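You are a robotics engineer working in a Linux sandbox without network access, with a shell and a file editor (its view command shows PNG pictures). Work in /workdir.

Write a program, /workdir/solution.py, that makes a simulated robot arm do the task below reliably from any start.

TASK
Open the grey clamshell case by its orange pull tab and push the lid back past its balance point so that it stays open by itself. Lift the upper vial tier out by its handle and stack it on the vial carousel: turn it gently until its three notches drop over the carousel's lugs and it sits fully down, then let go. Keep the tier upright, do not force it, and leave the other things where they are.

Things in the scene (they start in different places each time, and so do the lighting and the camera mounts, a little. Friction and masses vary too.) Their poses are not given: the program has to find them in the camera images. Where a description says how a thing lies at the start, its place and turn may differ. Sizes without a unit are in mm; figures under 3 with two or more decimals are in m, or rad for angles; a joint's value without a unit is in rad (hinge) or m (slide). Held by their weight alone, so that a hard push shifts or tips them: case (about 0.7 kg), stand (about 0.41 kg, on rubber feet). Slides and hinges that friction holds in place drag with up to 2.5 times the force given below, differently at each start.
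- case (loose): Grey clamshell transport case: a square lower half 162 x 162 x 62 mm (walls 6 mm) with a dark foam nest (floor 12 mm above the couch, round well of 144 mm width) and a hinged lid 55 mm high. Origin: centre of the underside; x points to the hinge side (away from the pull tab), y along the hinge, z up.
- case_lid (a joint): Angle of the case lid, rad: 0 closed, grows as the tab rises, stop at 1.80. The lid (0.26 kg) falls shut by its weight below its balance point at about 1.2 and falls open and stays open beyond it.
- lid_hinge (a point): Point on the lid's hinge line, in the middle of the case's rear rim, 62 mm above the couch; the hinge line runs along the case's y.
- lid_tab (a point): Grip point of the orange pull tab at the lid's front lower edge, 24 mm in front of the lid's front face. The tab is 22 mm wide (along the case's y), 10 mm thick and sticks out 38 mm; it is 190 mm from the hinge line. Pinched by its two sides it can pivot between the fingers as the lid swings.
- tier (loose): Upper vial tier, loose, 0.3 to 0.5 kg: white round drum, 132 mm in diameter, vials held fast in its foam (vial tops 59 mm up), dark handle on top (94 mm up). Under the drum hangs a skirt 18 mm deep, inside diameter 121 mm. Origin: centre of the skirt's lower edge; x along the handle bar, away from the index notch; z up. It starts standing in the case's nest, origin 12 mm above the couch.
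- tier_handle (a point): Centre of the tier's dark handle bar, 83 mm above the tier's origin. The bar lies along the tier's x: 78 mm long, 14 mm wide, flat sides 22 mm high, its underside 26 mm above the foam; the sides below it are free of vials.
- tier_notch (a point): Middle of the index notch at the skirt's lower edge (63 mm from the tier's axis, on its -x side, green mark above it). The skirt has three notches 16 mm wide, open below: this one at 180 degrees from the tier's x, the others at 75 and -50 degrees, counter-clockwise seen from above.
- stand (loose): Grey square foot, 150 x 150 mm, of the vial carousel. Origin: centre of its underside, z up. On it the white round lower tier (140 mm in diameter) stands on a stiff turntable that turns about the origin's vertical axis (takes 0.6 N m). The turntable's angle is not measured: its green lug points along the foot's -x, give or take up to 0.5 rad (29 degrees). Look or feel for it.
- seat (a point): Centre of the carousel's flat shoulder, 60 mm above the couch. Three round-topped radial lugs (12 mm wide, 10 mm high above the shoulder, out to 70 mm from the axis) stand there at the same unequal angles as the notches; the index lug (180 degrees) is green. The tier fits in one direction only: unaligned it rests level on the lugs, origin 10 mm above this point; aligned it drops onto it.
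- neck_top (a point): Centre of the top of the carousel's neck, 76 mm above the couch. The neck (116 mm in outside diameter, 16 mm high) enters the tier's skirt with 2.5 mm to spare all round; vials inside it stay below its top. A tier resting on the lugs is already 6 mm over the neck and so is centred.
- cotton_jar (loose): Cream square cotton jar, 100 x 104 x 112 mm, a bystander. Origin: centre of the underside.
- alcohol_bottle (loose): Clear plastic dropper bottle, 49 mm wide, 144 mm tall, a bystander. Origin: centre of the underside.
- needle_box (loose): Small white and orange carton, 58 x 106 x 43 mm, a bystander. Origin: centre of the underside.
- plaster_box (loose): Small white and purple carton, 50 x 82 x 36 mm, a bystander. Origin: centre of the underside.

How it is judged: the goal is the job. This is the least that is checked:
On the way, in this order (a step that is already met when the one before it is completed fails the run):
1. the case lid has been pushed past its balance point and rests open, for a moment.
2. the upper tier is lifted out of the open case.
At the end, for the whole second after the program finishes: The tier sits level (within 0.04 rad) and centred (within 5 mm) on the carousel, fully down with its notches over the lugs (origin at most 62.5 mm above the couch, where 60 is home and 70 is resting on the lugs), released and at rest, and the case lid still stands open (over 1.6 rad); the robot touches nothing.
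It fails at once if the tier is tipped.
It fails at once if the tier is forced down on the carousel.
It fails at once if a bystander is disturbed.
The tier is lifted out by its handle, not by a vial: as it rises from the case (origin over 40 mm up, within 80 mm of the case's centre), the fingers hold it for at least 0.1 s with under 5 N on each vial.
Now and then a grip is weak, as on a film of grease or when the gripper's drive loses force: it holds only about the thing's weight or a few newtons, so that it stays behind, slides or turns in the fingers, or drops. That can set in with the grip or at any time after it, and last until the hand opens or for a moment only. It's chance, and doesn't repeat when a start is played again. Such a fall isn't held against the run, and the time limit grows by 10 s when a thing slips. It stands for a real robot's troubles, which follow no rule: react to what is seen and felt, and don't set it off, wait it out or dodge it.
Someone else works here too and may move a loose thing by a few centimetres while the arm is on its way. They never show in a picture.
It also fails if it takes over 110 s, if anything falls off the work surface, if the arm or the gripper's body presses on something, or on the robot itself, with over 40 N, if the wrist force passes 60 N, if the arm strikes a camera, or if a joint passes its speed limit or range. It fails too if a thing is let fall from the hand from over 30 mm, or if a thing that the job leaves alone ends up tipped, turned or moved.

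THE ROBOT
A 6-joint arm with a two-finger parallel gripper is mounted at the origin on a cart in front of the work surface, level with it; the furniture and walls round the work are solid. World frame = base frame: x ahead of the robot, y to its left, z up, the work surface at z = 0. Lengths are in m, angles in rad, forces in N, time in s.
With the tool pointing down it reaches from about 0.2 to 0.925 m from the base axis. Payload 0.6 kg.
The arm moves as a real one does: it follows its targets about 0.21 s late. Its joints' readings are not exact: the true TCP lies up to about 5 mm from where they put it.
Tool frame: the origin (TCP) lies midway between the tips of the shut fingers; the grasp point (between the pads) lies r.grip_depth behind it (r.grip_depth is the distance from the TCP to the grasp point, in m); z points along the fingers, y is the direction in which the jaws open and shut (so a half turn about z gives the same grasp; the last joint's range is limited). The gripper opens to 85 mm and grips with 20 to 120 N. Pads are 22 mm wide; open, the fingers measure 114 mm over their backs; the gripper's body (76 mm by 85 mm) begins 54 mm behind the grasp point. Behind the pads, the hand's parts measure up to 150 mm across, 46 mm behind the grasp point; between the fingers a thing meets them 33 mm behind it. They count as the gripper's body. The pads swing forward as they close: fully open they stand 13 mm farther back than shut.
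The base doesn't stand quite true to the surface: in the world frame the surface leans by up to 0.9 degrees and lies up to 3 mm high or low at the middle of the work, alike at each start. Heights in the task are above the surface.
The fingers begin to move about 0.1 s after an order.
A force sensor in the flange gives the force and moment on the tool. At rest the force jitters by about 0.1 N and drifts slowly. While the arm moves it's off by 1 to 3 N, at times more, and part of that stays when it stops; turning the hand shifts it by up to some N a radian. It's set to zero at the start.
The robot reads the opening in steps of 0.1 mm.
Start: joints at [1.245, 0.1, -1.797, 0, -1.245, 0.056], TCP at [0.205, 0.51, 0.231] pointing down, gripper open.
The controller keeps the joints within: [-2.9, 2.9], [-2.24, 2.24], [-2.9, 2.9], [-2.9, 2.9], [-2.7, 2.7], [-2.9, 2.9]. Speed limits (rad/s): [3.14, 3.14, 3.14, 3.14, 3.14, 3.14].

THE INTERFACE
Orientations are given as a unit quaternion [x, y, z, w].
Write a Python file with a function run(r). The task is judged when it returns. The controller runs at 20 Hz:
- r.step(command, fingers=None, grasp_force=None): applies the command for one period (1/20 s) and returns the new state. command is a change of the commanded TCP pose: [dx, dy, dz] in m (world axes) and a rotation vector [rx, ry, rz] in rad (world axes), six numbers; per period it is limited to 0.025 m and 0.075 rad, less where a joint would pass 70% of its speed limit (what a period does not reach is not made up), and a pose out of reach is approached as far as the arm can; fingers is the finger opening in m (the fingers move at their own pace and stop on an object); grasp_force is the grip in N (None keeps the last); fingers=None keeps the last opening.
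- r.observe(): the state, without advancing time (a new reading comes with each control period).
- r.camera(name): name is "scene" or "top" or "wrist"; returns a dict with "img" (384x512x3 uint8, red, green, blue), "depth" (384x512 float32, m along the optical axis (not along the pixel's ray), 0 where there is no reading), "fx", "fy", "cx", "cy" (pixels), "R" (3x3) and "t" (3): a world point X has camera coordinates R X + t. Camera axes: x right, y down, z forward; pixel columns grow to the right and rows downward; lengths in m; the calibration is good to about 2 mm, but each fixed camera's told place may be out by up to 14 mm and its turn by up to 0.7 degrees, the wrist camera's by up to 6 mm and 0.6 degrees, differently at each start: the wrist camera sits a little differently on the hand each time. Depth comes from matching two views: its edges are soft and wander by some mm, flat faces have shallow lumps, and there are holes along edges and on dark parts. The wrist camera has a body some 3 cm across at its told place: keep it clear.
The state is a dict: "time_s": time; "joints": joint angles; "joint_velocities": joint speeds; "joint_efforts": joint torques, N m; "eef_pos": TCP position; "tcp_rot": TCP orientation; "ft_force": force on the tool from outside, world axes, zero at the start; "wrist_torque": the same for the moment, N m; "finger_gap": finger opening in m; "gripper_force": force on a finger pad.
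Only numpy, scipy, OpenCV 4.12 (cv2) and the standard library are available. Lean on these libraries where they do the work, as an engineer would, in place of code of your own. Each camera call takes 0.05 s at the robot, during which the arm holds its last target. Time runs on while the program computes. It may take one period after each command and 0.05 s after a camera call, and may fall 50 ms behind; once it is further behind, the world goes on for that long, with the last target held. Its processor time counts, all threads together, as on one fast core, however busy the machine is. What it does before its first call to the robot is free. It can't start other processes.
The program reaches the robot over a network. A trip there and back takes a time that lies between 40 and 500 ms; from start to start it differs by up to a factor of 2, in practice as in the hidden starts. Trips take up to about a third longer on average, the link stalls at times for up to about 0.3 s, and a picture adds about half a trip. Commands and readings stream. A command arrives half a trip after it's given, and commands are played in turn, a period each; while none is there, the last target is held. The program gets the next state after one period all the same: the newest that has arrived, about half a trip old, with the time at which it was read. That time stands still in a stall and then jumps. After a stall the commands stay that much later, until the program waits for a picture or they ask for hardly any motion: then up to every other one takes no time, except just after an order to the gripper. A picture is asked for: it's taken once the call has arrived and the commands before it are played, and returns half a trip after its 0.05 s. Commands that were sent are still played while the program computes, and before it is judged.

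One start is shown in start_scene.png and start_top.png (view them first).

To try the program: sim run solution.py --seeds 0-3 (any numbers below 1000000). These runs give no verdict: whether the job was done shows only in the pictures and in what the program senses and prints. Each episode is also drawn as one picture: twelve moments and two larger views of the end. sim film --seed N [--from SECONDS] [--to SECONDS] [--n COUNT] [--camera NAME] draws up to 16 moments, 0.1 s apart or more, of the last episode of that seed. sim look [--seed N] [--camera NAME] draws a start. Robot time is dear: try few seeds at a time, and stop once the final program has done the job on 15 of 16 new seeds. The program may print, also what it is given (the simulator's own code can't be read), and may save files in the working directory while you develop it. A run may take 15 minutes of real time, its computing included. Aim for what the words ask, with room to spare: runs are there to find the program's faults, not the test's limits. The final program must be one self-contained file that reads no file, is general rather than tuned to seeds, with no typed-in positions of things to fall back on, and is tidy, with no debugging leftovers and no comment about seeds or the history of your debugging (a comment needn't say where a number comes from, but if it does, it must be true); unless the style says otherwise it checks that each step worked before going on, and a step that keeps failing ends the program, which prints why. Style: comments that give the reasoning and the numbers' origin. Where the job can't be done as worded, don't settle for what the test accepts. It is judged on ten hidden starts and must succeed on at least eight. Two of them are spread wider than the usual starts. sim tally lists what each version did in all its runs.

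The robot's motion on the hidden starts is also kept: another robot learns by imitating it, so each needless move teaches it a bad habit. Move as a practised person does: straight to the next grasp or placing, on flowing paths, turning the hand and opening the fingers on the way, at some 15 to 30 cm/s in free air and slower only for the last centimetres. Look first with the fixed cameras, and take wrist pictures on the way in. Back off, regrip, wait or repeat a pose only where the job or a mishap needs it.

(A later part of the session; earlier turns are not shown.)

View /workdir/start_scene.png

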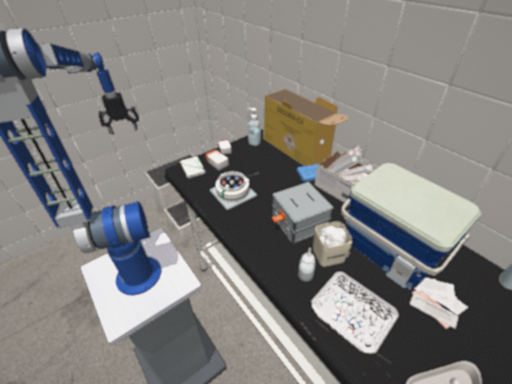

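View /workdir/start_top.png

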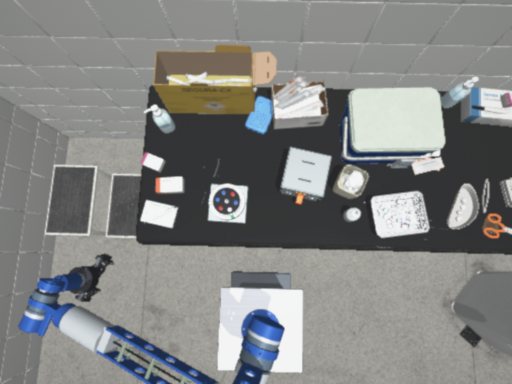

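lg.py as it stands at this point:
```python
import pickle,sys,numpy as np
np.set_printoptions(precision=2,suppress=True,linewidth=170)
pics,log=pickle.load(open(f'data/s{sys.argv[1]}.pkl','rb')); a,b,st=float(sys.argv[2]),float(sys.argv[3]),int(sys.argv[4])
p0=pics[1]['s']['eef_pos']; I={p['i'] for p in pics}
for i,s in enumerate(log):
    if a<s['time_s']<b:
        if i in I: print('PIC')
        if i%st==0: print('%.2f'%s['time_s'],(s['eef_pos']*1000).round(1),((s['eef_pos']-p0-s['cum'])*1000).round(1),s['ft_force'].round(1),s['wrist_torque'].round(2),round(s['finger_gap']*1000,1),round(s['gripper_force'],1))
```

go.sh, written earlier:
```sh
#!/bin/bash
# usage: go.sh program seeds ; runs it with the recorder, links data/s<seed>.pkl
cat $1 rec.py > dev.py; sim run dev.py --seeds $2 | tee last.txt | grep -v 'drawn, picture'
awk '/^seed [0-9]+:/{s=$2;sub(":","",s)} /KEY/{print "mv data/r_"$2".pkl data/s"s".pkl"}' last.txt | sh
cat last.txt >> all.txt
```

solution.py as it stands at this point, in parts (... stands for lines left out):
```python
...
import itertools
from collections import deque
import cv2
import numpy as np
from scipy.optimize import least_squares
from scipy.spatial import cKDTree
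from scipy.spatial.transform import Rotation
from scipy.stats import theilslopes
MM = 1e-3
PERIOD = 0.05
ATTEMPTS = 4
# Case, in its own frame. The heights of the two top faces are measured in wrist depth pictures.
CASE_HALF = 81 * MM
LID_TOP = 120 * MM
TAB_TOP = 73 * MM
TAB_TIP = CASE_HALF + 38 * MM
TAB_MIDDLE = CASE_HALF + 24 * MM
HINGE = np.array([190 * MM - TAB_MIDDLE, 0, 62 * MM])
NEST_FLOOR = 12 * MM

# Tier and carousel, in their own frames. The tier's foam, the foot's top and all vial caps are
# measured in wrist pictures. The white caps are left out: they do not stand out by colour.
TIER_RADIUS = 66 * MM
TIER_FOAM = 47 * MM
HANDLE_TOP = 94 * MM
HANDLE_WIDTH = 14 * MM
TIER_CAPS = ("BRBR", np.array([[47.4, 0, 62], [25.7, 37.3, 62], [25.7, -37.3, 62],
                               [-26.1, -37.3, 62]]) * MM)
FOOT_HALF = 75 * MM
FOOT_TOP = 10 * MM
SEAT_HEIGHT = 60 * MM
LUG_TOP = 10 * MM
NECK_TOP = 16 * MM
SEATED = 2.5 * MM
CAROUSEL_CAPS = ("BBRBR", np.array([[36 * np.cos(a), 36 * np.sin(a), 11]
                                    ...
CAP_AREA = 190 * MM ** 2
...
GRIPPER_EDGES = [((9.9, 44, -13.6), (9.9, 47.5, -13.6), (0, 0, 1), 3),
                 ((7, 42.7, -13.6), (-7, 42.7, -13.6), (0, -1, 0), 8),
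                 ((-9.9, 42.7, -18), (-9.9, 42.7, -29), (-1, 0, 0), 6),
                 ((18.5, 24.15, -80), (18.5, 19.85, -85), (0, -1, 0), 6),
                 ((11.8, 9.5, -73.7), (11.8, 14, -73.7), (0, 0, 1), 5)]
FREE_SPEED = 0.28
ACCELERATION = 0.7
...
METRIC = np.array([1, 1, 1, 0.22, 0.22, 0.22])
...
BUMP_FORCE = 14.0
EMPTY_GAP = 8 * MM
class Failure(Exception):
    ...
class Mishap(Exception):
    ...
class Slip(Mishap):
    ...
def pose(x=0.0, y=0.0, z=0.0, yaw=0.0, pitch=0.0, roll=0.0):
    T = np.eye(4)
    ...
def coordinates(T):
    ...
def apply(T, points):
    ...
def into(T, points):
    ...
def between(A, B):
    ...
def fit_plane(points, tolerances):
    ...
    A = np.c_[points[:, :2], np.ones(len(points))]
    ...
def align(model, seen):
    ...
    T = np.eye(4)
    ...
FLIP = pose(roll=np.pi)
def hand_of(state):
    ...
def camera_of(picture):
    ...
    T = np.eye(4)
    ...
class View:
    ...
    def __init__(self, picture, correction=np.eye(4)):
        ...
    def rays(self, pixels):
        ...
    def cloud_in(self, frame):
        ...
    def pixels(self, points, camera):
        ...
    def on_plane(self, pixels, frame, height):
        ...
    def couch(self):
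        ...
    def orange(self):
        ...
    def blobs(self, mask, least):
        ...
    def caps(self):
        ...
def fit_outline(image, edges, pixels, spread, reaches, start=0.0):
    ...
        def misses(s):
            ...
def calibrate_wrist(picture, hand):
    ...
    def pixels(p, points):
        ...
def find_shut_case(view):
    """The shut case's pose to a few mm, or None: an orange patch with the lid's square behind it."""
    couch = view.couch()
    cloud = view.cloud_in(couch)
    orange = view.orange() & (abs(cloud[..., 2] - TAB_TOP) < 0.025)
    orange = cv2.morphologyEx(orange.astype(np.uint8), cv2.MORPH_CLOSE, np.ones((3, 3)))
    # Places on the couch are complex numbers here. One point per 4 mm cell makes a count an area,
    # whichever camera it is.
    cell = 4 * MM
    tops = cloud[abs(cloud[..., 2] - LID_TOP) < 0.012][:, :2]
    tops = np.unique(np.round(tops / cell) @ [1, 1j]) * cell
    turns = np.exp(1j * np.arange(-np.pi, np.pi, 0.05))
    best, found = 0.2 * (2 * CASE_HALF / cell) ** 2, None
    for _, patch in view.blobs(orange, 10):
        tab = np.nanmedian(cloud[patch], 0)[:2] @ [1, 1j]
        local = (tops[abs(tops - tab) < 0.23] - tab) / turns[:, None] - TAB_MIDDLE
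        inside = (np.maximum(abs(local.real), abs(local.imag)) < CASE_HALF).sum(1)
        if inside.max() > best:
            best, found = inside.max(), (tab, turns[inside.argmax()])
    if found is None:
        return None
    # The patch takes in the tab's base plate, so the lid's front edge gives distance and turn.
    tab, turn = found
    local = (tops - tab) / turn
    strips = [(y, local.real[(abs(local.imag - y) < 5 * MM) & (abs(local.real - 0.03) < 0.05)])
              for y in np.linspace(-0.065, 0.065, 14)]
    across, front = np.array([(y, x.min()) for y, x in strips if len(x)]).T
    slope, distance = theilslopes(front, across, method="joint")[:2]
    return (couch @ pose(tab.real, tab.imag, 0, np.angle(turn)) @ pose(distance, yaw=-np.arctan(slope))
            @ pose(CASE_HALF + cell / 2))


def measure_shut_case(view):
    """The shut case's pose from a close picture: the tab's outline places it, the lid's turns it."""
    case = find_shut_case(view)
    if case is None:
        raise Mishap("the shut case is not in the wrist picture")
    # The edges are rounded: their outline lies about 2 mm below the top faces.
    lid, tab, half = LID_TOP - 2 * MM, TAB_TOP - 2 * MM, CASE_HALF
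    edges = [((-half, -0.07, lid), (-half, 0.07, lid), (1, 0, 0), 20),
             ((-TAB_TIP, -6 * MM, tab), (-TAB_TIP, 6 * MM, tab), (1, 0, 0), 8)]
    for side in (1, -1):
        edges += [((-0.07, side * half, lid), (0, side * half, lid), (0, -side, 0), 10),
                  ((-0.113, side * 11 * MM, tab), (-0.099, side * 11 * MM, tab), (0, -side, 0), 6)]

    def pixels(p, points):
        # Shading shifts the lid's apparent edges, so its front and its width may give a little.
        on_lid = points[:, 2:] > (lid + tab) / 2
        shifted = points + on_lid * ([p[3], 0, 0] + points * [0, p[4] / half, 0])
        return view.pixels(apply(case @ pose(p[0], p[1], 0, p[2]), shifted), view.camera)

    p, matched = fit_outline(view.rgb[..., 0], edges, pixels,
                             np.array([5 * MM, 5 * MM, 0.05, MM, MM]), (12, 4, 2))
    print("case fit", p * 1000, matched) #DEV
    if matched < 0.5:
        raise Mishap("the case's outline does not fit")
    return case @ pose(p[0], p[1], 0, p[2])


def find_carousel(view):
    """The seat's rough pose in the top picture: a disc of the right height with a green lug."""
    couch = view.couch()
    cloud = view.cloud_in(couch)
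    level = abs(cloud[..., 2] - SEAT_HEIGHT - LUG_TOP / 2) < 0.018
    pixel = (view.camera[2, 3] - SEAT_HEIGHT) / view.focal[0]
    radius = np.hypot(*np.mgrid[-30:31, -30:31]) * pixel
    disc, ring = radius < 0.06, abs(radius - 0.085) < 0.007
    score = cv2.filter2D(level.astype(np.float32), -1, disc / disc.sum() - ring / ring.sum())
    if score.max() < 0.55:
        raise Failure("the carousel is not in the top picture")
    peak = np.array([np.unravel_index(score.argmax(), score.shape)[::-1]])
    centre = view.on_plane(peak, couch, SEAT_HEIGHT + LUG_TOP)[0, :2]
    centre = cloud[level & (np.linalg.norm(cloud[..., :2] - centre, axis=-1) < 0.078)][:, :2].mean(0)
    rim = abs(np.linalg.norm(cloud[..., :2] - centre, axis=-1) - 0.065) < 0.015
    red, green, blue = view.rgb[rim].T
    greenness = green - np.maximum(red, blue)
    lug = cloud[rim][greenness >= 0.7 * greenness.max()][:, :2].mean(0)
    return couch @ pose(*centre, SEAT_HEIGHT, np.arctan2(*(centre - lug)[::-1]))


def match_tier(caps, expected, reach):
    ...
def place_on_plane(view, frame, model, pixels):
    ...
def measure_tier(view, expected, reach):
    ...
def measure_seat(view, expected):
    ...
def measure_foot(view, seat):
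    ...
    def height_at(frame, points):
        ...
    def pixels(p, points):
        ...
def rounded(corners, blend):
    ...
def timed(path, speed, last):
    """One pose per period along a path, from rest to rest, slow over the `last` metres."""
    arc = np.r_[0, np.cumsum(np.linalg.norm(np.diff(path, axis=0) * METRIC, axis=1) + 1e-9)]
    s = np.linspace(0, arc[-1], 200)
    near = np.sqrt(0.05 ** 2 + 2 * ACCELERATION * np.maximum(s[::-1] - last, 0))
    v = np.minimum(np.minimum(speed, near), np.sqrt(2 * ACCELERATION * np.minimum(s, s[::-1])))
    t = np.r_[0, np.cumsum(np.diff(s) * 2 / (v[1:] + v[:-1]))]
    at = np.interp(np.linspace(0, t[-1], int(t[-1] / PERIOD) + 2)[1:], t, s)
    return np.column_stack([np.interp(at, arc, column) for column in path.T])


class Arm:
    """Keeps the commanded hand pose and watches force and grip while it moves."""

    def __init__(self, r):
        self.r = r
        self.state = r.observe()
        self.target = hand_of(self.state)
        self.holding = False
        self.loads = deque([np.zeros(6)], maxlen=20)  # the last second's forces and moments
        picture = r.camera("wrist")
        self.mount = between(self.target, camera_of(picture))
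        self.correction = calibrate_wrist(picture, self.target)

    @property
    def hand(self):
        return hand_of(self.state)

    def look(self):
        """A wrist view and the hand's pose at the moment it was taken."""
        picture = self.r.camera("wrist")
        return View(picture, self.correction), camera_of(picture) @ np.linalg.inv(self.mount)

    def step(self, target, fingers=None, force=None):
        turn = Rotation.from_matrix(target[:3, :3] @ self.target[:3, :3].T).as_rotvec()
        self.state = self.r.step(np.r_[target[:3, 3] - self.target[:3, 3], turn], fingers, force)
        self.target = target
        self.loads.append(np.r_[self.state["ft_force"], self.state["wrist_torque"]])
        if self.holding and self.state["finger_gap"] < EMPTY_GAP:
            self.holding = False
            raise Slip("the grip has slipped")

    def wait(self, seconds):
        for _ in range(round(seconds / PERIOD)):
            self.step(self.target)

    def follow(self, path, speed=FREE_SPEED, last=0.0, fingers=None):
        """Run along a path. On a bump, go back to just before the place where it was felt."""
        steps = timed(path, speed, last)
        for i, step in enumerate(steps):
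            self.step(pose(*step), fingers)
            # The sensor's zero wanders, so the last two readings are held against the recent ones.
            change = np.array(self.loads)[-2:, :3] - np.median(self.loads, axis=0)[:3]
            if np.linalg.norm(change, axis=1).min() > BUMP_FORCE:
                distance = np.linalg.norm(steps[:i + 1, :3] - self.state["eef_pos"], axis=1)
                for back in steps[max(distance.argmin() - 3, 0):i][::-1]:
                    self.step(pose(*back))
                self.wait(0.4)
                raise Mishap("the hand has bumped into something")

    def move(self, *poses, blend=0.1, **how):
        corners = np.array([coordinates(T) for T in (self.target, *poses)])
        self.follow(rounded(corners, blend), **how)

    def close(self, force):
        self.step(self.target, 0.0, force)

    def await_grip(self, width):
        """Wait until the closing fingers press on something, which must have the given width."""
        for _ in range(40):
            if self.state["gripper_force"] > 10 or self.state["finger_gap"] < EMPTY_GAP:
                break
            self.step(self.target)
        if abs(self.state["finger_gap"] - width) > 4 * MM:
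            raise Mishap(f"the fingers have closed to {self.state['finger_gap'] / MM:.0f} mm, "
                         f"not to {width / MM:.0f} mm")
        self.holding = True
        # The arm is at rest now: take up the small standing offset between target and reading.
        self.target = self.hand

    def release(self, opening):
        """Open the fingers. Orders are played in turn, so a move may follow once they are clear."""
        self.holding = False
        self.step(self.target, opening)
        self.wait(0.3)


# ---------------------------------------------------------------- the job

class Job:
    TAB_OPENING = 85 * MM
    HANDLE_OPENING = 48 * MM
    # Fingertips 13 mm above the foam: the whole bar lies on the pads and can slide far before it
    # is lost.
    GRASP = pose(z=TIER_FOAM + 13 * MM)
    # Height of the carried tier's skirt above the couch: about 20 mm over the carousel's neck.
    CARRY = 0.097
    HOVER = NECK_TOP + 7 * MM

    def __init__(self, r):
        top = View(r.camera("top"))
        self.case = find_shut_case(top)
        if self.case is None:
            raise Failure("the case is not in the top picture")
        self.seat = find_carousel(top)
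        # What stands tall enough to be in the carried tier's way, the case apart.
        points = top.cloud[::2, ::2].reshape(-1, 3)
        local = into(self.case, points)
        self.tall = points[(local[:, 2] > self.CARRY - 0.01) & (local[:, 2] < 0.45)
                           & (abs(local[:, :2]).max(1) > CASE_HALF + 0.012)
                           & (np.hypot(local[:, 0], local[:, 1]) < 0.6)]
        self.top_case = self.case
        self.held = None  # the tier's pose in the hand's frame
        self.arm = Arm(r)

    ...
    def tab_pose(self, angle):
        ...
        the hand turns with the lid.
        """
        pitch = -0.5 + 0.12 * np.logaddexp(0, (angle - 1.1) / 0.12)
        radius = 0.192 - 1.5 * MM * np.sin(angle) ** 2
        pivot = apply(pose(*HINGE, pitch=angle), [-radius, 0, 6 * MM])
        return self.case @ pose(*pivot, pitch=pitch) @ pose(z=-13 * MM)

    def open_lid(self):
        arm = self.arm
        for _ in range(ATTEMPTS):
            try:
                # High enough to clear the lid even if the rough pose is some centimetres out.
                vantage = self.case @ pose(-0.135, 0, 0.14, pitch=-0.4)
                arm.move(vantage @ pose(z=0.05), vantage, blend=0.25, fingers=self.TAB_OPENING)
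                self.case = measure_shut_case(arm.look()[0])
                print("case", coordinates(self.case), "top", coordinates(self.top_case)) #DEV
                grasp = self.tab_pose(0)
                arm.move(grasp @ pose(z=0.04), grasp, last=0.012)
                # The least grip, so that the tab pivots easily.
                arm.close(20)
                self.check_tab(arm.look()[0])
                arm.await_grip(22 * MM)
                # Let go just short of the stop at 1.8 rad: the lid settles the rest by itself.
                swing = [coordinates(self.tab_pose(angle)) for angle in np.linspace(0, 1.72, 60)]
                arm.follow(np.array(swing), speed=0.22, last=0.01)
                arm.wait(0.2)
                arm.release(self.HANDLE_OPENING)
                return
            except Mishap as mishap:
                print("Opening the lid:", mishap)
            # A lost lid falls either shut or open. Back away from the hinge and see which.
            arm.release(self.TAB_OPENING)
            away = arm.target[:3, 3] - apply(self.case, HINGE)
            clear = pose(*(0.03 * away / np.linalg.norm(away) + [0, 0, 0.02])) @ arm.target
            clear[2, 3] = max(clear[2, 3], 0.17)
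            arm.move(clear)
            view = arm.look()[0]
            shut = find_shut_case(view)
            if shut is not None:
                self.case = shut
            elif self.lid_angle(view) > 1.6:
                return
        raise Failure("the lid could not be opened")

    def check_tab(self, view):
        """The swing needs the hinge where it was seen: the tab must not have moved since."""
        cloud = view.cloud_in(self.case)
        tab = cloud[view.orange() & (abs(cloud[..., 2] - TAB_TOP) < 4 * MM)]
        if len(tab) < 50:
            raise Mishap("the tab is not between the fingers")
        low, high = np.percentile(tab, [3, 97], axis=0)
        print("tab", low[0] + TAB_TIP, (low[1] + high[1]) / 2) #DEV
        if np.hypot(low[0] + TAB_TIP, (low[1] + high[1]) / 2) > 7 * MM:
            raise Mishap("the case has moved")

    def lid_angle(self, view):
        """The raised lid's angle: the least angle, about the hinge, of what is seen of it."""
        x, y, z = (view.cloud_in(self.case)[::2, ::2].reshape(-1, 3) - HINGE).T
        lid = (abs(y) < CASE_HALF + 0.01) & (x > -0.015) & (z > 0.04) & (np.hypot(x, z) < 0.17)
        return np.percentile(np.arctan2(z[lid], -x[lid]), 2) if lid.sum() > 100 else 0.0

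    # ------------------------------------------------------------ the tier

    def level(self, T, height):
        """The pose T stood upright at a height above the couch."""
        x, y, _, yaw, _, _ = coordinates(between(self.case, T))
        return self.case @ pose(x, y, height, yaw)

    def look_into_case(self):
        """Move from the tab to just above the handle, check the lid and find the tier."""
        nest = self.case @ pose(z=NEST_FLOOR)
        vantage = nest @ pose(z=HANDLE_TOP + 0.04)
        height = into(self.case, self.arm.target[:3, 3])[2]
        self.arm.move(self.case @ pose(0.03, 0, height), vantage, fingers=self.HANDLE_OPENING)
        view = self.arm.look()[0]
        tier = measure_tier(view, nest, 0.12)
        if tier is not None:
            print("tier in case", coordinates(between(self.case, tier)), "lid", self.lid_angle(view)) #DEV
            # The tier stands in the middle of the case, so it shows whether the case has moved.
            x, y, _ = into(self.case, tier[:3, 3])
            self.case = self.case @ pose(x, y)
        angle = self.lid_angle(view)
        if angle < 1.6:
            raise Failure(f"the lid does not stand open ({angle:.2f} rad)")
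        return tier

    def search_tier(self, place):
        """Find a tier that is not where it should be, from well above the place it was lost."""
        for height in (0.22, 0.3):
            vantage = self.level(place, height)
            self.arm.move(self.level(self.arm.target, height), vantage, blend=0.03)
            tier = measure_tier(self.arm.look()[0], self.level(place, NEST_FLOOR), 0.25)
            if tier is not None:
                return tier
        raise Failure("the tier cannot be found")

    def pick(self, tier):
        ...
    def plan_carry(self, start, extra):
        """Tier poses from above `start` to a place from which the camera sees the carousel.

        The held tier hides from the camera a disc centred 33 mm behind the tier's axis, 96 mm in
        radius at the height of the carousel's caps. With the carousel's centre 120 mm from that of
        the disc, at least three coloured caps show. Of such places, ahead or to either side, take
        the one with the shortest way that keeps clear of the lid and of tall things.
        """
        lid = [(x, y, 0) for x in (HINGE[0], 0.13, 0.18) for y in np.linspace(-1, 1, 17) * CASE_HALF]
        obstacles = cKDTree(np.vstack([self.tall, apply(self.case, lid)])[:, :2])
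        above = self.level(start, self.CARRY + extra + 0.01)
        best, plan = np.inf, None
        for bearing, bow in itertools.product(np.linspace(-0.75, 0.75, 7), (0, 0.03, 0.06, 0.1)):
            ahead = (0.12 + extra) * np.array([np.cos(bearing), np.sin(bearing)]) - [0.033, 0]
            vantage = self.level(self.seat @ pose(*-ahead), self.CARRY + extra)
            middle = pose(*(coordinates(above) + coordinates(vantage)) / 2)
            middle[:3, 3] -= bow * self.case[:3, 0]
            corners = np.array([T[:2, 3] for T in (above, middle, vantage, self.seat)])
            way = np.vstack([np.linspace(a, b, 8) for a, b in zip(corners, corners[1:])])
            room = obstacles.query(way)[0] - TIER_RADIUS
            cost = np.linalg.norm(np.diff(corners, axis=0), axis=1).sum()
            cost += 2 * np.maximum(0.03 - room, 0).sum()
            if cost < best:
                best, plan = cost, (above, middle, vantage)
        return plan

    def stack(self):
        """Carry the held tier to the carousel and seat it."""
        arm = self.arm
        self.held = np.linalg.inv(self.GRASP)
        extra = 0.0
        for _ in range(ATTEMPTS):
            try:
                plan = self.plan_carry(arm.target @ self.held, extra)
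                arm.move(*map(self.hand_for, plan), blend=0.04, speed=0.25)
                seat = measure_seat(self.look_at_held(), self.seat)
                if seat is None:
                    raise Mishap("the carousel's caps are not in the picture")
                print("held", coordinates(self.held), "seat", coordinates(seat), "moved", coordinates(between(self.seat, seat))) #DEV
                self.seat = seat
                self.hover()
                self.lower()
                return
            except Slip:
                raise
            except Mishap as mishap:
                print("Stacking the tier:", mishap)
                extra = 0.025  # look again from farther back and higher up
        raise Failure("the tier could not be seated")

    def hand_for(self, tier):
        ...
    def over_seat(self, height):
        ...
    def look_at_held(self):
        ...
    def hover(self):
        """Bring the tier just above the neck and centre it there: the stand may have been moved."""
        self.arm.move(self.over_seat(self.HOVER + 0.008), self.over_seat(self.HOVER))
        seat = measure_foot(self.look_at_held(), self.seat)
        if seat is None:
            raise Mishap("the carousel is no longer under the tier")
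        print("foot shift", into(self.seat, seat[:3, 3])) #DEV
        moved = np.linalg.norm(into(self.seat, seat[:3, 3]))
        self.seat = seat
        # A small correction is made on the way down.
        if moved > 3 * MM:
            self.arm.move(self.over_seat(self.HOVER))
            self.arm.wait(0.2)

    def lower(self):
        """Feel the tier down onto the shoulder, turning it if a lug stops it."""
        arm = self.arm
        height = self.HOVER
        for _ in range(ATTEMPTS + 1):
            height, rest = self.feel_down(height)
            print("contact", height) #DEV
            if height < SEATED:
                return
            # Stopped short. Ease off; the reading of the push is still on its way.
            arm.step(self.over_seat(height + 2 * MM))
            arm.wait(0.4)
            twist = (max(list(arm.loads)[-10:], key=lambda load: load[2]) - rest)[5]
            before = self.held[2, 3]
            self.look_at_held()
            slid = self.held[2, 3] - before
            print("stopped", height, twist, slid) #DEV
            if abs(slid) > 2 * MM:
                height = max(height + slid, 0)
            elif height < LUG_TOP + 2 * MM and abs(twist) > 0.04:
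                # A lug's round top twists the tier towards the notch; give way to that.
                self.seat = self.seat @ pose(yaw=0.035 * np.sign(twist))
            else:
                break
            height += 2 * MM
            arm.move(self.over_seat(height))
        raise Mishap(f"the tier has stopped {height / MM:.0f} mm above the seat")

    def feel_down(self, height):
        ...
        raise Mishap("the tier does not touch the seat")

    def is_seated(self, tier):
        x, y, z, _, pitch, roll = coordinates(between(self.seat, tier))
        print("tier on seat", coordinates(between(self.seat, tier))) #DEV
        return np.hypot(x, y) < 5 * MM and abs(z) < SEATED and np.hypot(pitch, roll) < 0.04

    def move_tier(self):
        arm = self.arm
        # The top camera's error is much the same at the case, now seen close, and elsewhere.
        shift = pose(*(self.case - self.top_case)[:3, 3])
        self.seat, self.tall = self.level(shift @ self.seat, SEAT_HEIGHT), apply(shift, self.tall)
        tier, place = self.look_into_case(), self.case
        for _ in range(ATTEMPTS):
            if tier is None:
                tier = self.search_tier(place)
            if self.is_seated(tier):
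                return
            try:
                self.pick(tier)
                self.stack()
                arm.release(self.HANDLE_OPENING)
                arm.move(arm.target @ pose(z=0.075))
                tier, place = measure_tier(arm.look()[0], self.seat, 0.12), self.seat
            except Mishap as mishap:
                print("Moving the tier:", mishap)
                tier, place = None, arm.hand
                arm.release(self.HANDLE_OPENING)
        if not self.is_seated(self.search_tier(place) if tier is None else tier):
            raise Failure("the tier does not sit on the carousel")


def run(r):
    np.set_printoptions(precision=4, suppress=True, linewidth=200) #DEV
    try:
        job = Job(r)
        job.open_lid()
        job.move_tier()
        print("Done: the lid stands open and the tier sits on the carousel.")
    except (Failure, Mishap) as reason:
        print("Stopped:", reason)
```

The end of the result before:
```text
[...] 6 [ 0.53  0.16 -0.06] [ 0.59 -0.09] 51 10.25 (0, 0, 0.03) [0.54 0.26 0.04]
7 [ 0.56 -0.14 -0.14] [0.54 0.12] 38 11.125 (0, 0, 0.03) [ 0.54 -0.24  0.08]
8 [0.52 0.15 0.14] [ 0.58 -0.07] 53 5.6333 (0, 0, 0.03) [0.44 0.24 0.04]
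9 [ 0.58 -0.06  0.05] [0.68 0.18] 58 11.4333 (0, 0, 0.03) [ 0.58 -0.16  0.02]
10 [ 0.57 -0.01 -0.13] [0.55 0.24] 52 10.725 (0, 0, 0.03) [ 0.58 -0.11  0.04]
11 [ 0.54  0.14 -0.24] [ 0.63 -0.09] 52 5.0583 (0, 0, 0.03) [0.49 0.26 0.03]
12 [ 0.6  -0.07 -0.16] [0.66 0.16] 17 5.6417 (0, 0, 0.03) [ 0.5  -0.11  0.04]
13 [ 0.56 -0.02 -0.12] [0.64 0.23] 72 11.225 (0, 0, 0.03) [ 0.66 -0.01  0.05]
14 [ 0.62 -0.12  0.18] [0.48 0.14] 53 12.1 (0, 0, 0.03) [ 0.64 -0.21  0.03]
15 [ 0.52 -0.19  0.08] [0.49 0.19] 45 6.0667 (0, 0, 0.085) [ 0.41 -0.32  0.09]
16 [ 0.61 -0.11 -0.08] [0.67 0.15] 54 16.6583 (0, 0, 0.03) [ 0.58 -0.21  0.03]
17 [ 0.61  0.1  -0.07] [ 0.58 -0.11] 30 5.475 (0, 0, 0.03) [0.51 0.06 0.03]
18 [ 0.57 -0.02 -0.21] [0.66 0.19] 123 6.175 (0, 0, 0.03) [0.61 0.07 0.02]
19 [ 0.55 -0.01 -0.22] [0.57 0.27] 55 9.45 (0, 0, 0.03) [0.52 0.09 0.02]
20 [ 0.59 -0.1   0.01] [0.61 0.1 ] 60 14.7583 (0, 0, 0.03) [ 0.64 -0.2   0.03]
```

```bash
cd /workdir; python3 - <<'E'
from solution import *
import pickle
p,_=pickle.load(open('data/s18.pkl','rb')); q,_=pickle.load(open('data/s20.pkl','rb'))
cv2.imwrite('a.png',np.hstack([x['img'][...,::-1] for x in (p[-1],q[-4],q[-3],q[-2])]))
E
python3 lg.py 20 16.4 19 2;python3 lg.py 20 29 32 1; sim film --seed 20 --from 16.5 --to 22 --n 8 --camera scene
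```

View /workdir/a.png

```text
PIC
16.44 [557.   38.8 153. ] [-0.6 -3.8  1.6] [ 6.3 -3.2 -3. ] [-0.   -0.09  0.14] 13.6 30.5
16.54 [557.2  41.  152.5] [-3.2 -7.2  1.4] [ 6.7 -3.6 -3. ] [-0.03 -0.08  0.17] 13.6 30.5
16.63 [557.3  41.5 152.3] [ -8.9 -17.9   1.9] [ 6.7 -3.6 -3.1] [-0.07 -0.07  0.15] 13.6 30.5
16.74 [557.9  42.7 152.2] [-17.  -33.7   3. ] [ 6.2 -3.5 -3.2] [-0.1  -0.05  0.16] 13.6 30.5
16.83 [559.9  46.4 152. ] [-25.7 -51.    4.7] [ 6.  -4.1 -3.5] [-0.11 -0.04  0.17] 13.6 30.5
16.93 [564.5  55.  151.5] [-29.7 -59.2   6.6] [ 6.6 -5.2 -2.7] [-0.12 -0.05  0.17] 13.6 30.5
17.04 [572.7  70.  151. ] [-27.1 -55.2   8.7] [ 7.1 -1.8  2. ] [ 0.02 -0.12  0.15] 20.0 0.0
17.14 [582.9  87.9 150.3] [-19.2 -41.9  11.2] [ 5.8 -5.8  2.7] [-0.48 -0.04  0.18] 20.0 1.1
PIC
17.49 [602.9 125.2 146.1] [-5.7 -8.  -0.6] [ -1.9 -15.2  27.8] [-2.92  1.82  0.68] 19.4 32.2
17.58 [603.7 126.1 146.2] [-5.  -7.  -8.2] [ -3.4 -16.2  29.5] [-3.2   2.13  0.69] 19.4 34.4
17.70 [604.3 126.4 146.3] [-4.4 -6.7 -8.1] [ -3.6 -15.9  26.1] [-3.27  2.2   0.66] 19.4 35.3
17.80 [606.6 131.  146.4] [-2.1 -2.1 -8. ] [ 4.4 -7.4 -0.3] [-1.17  0.44  0.27] 18.8 29.1
17.89 [607.2 134.4 148.7] [-1.5  1.3 -5.8] [ 6.7 -4.9 -3.5] [-0.44 -0.01  0.18] 14.5 29.0
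18.00 [607.9 135.1 151.9] [-0.8  2.  -2.5] [ 7.1 -3.  -3.2] [-0.13 -0.16  0.15] 13.3 32.6
PIC
18.38 [608.6 134.1 154.6] [-0.   1.1  0.4] [ 6.2 -3.4 -3.3] [-0.14 -0.06  0.15] 13.3 32.6
18.48 [608.7 133.9 154.8] [0.2 1.5 1.4] [ 6.2 -3.2 -3.1] [-0.14 -0.07  0.14] 13.3 32.6
18.57 [608.7 133.8 154.8] [0.5 2.4 2.8] [ 6.1 -2.9 -3.3] [-0.12 -0.05  0.15] 13.3 32.6
18.68 [608.8 132.8 155.3] [0.9 2.8 5.1] [ 6.4 -3.5 -2.9] [-0.15 -0.07  0.17] 13.3 32.6
18.77 [608.9 132.2 155.3] [1.3 3.  6.4] [ 6.  -3.4 -3.1] [-0.1  -0.07  0.16] 13.3 32.6
18.88 [608.5 131.2 154. ] [1.1 2.7 5.9] [ 6.4 -2.9 -3.8] [ 0.01 -0.09  0.15] 13.3 32.6
18.98 [608.1 130.3 152.3] [0.7 2.  4.5] [ 7.2 -2.5 -3.3] [ 0.1  -0.11  0.16] 13.3 32.6
29.05 [510.9 172.4 192. ] [-0.5  1.   2.7] [ 6.7 -2.5 -4.1] [ 0.41 -0.14  0.17] 13.3 32.6
29.09 [510.3 172.5 191.7] [-5.   2.1  3.6] [ 7.  -2.1 -4.2] [ 0.39 -0.15  0.17] 13.3 32.6
29.15 [509.7 172.5 191.4] [-10.9   3.5   4.8] [ 6.9 -2.  -4.3] [ 0.38 -0.18  0.17] 13.3 32.6
29.19 [509.5 172.5 191.2] [-18.1   5.3   6.7] [ 7.  -2.1 -4.3] [ 0.39 -0.17  0.17] 13.3 32.6
29.25 [509.4 172.5 191. ] [-26.7   7.4   9.2] [ 6.9 -2.8 -4.4] [ 0.39 -0.19  0.17] 13.3 32.6
29.29 [509.5 172.5 191. ] [-36.5   9.9  12.2] [ 6.8 -2.3 -4. ] [ 0.4  -0.12  0.16] 13.3 32.6
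29.35 [510.6 172.3 190.5] [-47.   12.6  15.4] [ 5.7 -2.1 -3.6] [ 0.38 -0.09  0.15] 13.3 32.6
29.39 [512.5 172.  189.8] [-57.6  15.5  18.8] [ 5.4 -1.6 -3.9] [ 0.38 -0.08  0.12] 13.3 32.6
29.44 [516.3 171.4 188.7] [-65.3  17.7  21.7] [ 6.  -2.3 -4. ] [ 0.4  -0.1   0.14] 13.3 32.6
29.50 [522.3 169.9 187.1] [-69.2  18.8  23.6] [ 6.2 -2.6 -4. ] [ 0.39 -0.1   0.15] 13.3 32.6
29.53 [526.6 168.9 185.8] [-73.2  19.8  25.6] [ 6.  -2.2 -4.4] [ 0.39 -0.08  0.14] 13.3 32.6
29.60 [537.  166.3 182.7] [-69.4  18.9  25.3] [ 5.5 -2.6 -4.7] [ 0.39 -0.11  0.13] 13.3 32.6
29.65 [546.5 164.  179.7] [-65.   17.9  24.9] [ 6.2 -2.9 -4.7] [ 0.41 -0.13  0.13] 13.3 32.6
29.70 [557.  161.4 176.4] [-57.8  16.1  23.8] [ 6.  -3.1 -5.3] [ 0.4  -0.16  0.15] 13.3 32.6
29.75 [567.8 158.7 172.7] [-48.4  13.7  22.2] [ 6.6 -2.4 -3.5] [ 0.36 -0.21  0.17] 13.3 32.6
29.78 [574.7 156.8 170.2] [-41.4  11.9  20.5] [ 5.5 -2.5 -3.9] [ 0.38 -0.23  0.18] 13.3 32.6
PIC
30.12 [613.4 145.8 152.2] [-2.9  0.8  2.9] [ 8.4 -4.1 -4.2] [ 0.02 -0.6   0.32] 13.3 32.7
30.18 [615.  145.4 151.5] [-1.3  0.4  2.6] [ 6.2 -3.3 -2.5] [ 0.21 -0.01  0.2 ] 13.3 32.9
30.22 [615.3 145.4 151.4] [-0.9  0.4  2.9] [ 6.  -3.1 -1.9] [0.22 0.03 0.19] 13.3 32.9
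30.27 [615.6 145.5 151.4] [-0.6  0.5  3.3] [ 6.2 -3.1 -1.9] [0.17 0.04 0.18] 13.3 32.9
30.32 [615.9 145.6 151.4] [-0.4  0.6  3.6] [ 5.9 -3.2 -1.9] [0.13 0.04 0.19] 13.3 32.9
30.37 [616.1 145.6 151.3] [-0.2  0.6  4. ] [ 5.5 -3.4 -0.9] [0.16 0.12 0.17] 13.3 33.0
30.43 [616.3 145.6 151.2] [0.  0.6 4.3] [ 5.1 -3.3  0.2] [0.13 0.2  0.13] 13.3 33.2
30.48 [616.4 145.6 151.1] [0.2 0.6 4.6] [ 4.8 -3.5  1.6] [0.03 0.35 0.11] 13.3 33.4
30.52 [616.5 145.6 151. ] [0.3 0.5 4.9] [ 4.2 -3.9  3.2] [-0.06  0.47  0.11] 13.3 33.6
30.57 [616.6 145.5 150.9] [0.4 0.5 5.2] [ 3.3 -3.6  5.4] [-0.16  0.63  0.06] 13.3 33.8
30.62 [616.7 145.5 150.8] [ 0.4  0.6 -2.7] [ 2.6 -3.7  6.7] [-0.19  0.71  0.03] 13.3 34.0
30.68 [616.8 145.5 150.8] [ 0.4  0.6 -4.8] [ 2.8 -4.1  8.1] [-0.26  0.8   0.02] 13.3 34.2
30.73 [616.8 145.5 150.7] [ 0.5  0.6 -4.9] [ 2.  -3.9  9.1] [-0.33  0.92  0.  ] 13.3 34.3
30.77 [616.8 145.5 150.7] [ 0.5  0.6 -4.9] [ 1.6 -4.4 10. ] [-0.38  0.98 -0.01] 13.3 34.4
30.82 [616.9 145.5 150.7] [ 0.5  0.6 -4.9] [ 1.7 -4.4 10.2] [-0.4   0.99 -0.03] 13.3 34.5
30.88 [616.9 145.5 150.9] [ 0.5  0.6 -4.7] [ 3.  -4.   4.1] [-0.08  0.68  0.04] 13.3 33.7
30.92 [616.8 145.7 151.2] [ 0.5  0.8 -4.4] [ 5.  -3.6 -1.4] [0.08 0.19 0.12] 13.3 33.0
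30.98 [616.8 145.9 151.7] [ 0.4  1.  -3.9] [ 6.1 -2.4 -4.6] [ 0.34 -0.2   0.16] 13.3 32.6
31.02 [616.6 146.  152.2] [ 0.2  1.  -3.3] [ 6.8 -2.7 -4.8] [ 0.42 -0.18  0.16] 13.3 32.6
31.06 [616.4 145.9 152.9] [ 0.   0.9 -2.7] [ 6.1 -2.2 -4.6] [ 0.39 -0.16  0.16] 13.3 32.6
picture: /workdir/pics/part_0_20.png
```

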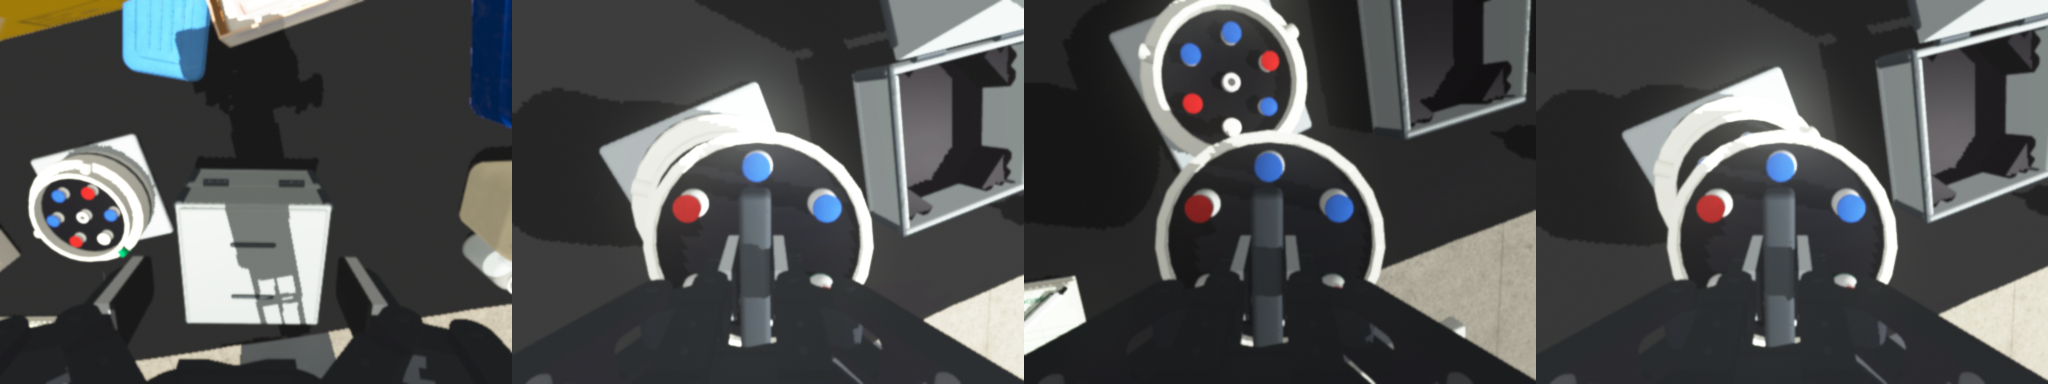

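```bash
cd /workdir; python3 - <<'E'
s=open('solution.py').read()
def rep(a,b):
    global s
    assert a in s,a
    s=s.replace(a,b)
rep('''    across, front = np.array([(y, x.min()) for y, x in strips if len(x)]).T
    slope, distance = theilslopes(front, across, method="joint")[:2]
''','''    front = np.array([(x.min(), y) for y, x in strips if len(x)])
    if len(front) < 7:
        return None
    slope, distance = theilslopes(front[:, 0], front[:, 1], method="joint")[:2]
''')
rep('''        turn = Rotation.from_matrix(target[:3, :3] @ self.target[:3, :3].T).as_rotvec()
        self.state = self.r.step(np.r_[target[:3, 3] - self.target[:3, 3], turn], fingers, force)
        self.target = target
''','''        """One period towards the target, within the controller's limits: it would drop any excess."""
        shift = target[:3, 3] - self.target[:3, 3]
        turn = Rotation.from_matrix(target[:3, :3] @ self.target[:3, :3].T).as_rotvec()
        share = 1 / max(1, np.linalg.norm(shift) / 0.02, np.linalg.norm(turn) / 0.07)
        self.state = self.r.step(share * np.r_[shift, turn], fingers, force)
        reached = pose(*(self.target[:3, 3] + share * shift))
        reached[:3, :3] = (Rotation.from_rotvec(share * turn) * Rotation.from_matrix(self.target[:3, :3])).as_matrix()
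        self.target = reached
''')
a=s.index("    def open_lid(self):"); b=s.index("    def check_tab")
s=s[:a]+'''    def open_case(self):
        """Open the lid and return the pose of the tier that then shows."""
        shut = True
        for _ in range(ATTEMPTS):
            try:
                if shut:
                    self.swing_lid()
                return self.look_into_case()
            except Mishap as mishap:
                print("Opening the case:", mishap)
            # A lost lid falls either shut or open. Back away from the hinge and see which.
            self.arm.release(self.TAB_OPENING)
            away = self.arm.target[:3, 3] - apply(self.case, HINGE)
            clear = pose(*(0.03 * away / np.linalg.norm(away) + [0, 0, 0.02])) @ self.arm.target
            clear[2, 3] = max(clear[2, 3], 0.15)
            self.arm.move(clear)
            shut = lid_angle(self.arm.look()[0], self.case) < LID_OPEN
        raise Failure("the case could not be opened")

    def swing_lid(self):
        arm = self.arm
        # High enough to clear the lid even if the rough pose is some centimetres out.
        vantage = self.case @ pose(-0.135, 0, 0.14, pitch=-0.4)
        via = [vantage @ pose(z=0.05)] if arm.target[2, 3] > 0.19 else []
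        arm.move(*via, vantage, blend=0.25)
        self.case = measure_shut_case(arm.look()[0])
        print("case", coordinates(self.case), "top", coordinates(self.top_case)) #DEV
        grasp = self.tab_pose(0)
        arm.move(grasp @ pose(z=0.04), grasp, last=0.012)
        arm.close(20)  # the least grip, so that the tab pivots easily
        self.check_tab(arm.look()[0])
        arm.await_grip(TAB_WIDTH)
        # Let go just short of the stop at 1.8 rad: the lid settles the rest by itself.
        swing = [coordinates(self.tab_pose(angle)) for angle in np.linspace(0, 1.72, 60)]
        arm.follow(np.array(swing), speed=0.22, last=0.01)
        arm.wait(0.2)
        arm.release(self.HANDLE_OPENING)

'''+s[b:]
a=s.index("    def lid_angle(self"); b=s.index("    def search_tier")
s=s[:a]+'''    def look_into_case(self):
        """Move from the tab to just above the handle and find the tier."""
        nest = self.case @ pose(z=NEST_FLOOR)
        height = into(self.case, self.arm.target[:3, 3])[2]
        self.arm.move(self.case @ pose(0.03, 0, height), nest @ pose(z=HANDLE_TOP + 0.04),
                      fingers=self.HANDLE_OPENING)
        tier = measure_tier(self.arm.look()[0], nest, 0.12)
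        if tier is None:
            raise Mishap("the tier does not show")
        print("tier in case", coordinates(between(self.case, tier))) #DEV
        return tier

    # ------------------------------------------------------------ the tier

    def level(self, T, height):
        """The pose T stood upright at a height above the couch."""
        x, y, _, yaw, _, _ = coordinates(between(self.case, T))
        return self.case @ pose(x, y, height, yaw)

'''+s[b:]
rep('''def find_carousel(view):''','''def lid_angle(view, case):
    """Roughly the lid's angle, from what rises over the hinge higher than a shut lid; 0 if nothing."""
    x, y, z = (view.cloud_in(case).reshape(-1, 3) - HINGE).T
    lid = (abs(y) < CASE_HALF) & (x > -0.015) & (z > 0.08) & (np.hypot(x, z) < 0.18)
    return np.median(np.arctan2(z[lid], -x[lid])) if lid.sum() > 50 else 0.0


def find_carousel(view):''')
rep("NEST_FLOOR = 12 * MM\n","TAB_WIDTH = 22 * MM\nNEST_FLOOR = 12 * MM\nLID_OPEN = 1.6\n")
rep("side * 11 * MM","side * TAB_WIDTH / 2")
a=s.index("    # Height of the carried"); b=s.index("    def __init__(self, r):\n        top")
s=s[:a]+'''    # Heights of the tier's skirt, above the couch when carried and above the seat for the last
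    # look. Both leave room over the neck for a tier that slides down in the fingers.
    CARRY = SEAT_HEIGHT + NECK_TOP + 30 * MM
    HOVER = NECK_TOP + 20 * MM

'''+s[b:]
rep("self.CARRY - 0.01)","self.CARRY - 0.018)")
rep("self.CARRY + extra + 0.01)","self.CARRY + extra + 0.005)")
rep('''        self.arm.move(self.over_seat(self.HOVER + 0.008), self.over_seat(self.HOVER))
''','''        self.arm.move(self.over_seat(self.HOVER))
''')
a=s.index("        moved = np.linalg.norm(into(self.seat"); b=s.index("    def lower(self)")
s=s[:a]+"        self.seat = seat\n\n"+s[b:]
rep('''        height = self.HOVER
''','''        height = NECK_TOP + 5 * MM
        arm.move(self.over_seat(height + 0.01), self.over_seat(height), speed=0.1, last=0.004)
''')
a=s.index("    def move_tier(self):"); b=s.index("        for _ in range(ATTEMPTS):\n            if tier is None:")
s=s[:a]+'''    def move_tier(self, tier):
        arm = self.arm
        # The top camera's error is much the same at the case, now seen close, and elsewhere.
        shift = pose(*(self.case - self.top_case)[:3, 3])
        self.seat, self.tall = self.level(shift @ self.seat, SEAT_HEIGHT), apply(shift, self.tall)
        place = tier
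'''+s[b:]
rep('''        job.open_lid()
        job.move_tier()
''','''        job.move_tier(job.open_case())
        print("lid", lid_angle(View(r.camera("top")), job.top_case)) #DEV
        if lid_angle(View(r.camera("top")), job.top_case) < LID_OPEN:
            raise Failure("the lid is not seen to stand open at the end")
''')
open('solution.py','w').write(s)
E
t(){ (cat solution.py inj.py; echo "$1") > f.py; echo "##### $1"; ./go.sh f.py $2 | grep -v -e mount -e "case fit" -e "^    foot \[" ; }
t "_inject('tab',.125); _inject('stay',.001)" 18;  t "_inject('drop',.17)" 20;  t "_inject('tab',.15); _inject('drop',.05)" 21
```

```text
##### _inject('tab',.125); _inject('stay',.001)
seed 18: ran (29.59 s)
  peaks (forces smoothed over 0.04 s; joint_speed as a share of its limit): {'wrist_N': 6.04, 'joint_speed': 0.33}; upsets: ['stand was moved 35 mm at 20.2 s']
  printed:
    case [ 0.5713 -0.0158 -0.005  -0.2095  0.0086  0.0069] top [ 0.5797 -0.0034 -0.0148 -0.2085  0.01    0.0161]
    tab 0.0007272061109542816 0.0005150505155324938
    INJECT tab 6.9833
    Opening the case: the grip has slipped
    case [ 0.5707 -0.0169 -0.0051 -0.2184  0.0084  0.0068] top [ 0.5797 -0.0034 -0.0148 -0.2085  0.01    0.0161]
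    tab 0.000870780140161509 0.0003283413825556636
    tier in case [ 0.0008 -0.0004  0.0114  0.2825  0.0014 -0.0018]
    tier on seat [-0.1463 -0.1479 -0.0486 -0.3327  0.0014 -0.0018]
    seat caps 2 -0.0006211461126804374
    held [-0.0002  0.0001 -0.0601 -0.0004 -0.002  -0.0003] seat [0.686  0.1962 0.0553 0.4301 0.0026 0.0105] moved [ 0.0418  0.0055 -0.0006  0.0333  0.      0.    ]
    foot shift [ 0.0002 -0.0009  0.    ]
    contact -0.0006004125866466217
    tier on seat [-0.0002 -0.0003 -0.0008 -0.0009 -0.0012  0.0011]
    lid 1.9656505190962248
    Done: the lid stands open and the tier sits on the carousel.
    KEY 02b1ff64 T 28.1833
1 run
##### _inject('drop',.17)
seed 20: ran (25.62 s)
  peaks (forces smoothed over 0.04 s; joint_speed as a share of its limit): {'wrist_N': 18.56, 'joint_speed': 0.32}; upsets: ['stand was moved 26 mm at 4.9 s']
  printed:
    case [ 0.5908 -0.0997 -0.006   0.0111  0.0118  0.0099] top [ 0.5928 -0.1076  0.0084  0.0398  0.0118  0.0022]
    tab 0.00199521893262862 0.0005338669009506674
    tier in case [ 0.0001  0.0017  0.0119 -0.1446  0.0011  0.0008]
    tier on seat [ 0.0203 -0.2108 -0.0481  0.0596  0.0011  0.0008]
    seat caps 4 5.97773492336251e-05
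    held [-0.0001  0.0002 -0.0603  0.0016 -0.0001  0.0008] seat [ 0.6017  0.1314  0.0562 -0.1832  0.0134  0.0074] moved [-0.0139  0.0168  0.0001  0.0099  0.      0.    ]
    INJECT drop 13.0583
    foot shift [ 0.0007 -0.0005 -0.    ]
    Stacking the tier: the hand has bumped into something
    Stacking the tier: the hand has bumped into something
    seat caps 4 0.0001254691183567025
    held [-0.0159  0.0001 -0.0811 -0.0005  0.1336 -0.0015] seat [ 0.6056  0.1365  0.0563 -0.1791  0.0134  0.0075] moved [0.0022 0.0062 0.0001 0.0041 0.     0.    ]
    foot shift [-0.0006 -0.0003 -0.    ]
    contact -0.000563300834350397
    tier on seat [-0.0002  0.0003 -0.0005  0.0019  0.0014  0.0009]
    lid 1.9306496661458337
    Done: the lid stands open and the tier sits on the carousel.
    KEY 000141c0 T 24.25
1 run
##### _inject('tab',.15); _inject('drop',.05)
seed 21: ran (17.48 s)
  peaks (forces smoothed over 0.04 s; joint_speed as a share of its limit): {'wrist_N': 34.37, 'joint_speed': 0.3}
  printed:
    case [ 0.5591  0.1371 -0.0035 -0.205   0.0132  0.0051] top [ 0.5742  0.1466  0.0137 -0.2449  0.0037  0.018 ]
    tab 0.000908199191093445 0.0001553242094814774
    INJECT tab 6.0667
    Opening the case: the grip has slipped
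    Opening the case: the hand has bumped into something
    Opening the case: the shut case is not in the wrist picture
    Opening the case: the shut case is not in the wrist picture
    Stopped: the case could not be opened
    KEY 00632df6 T 16.1167
1 run
```

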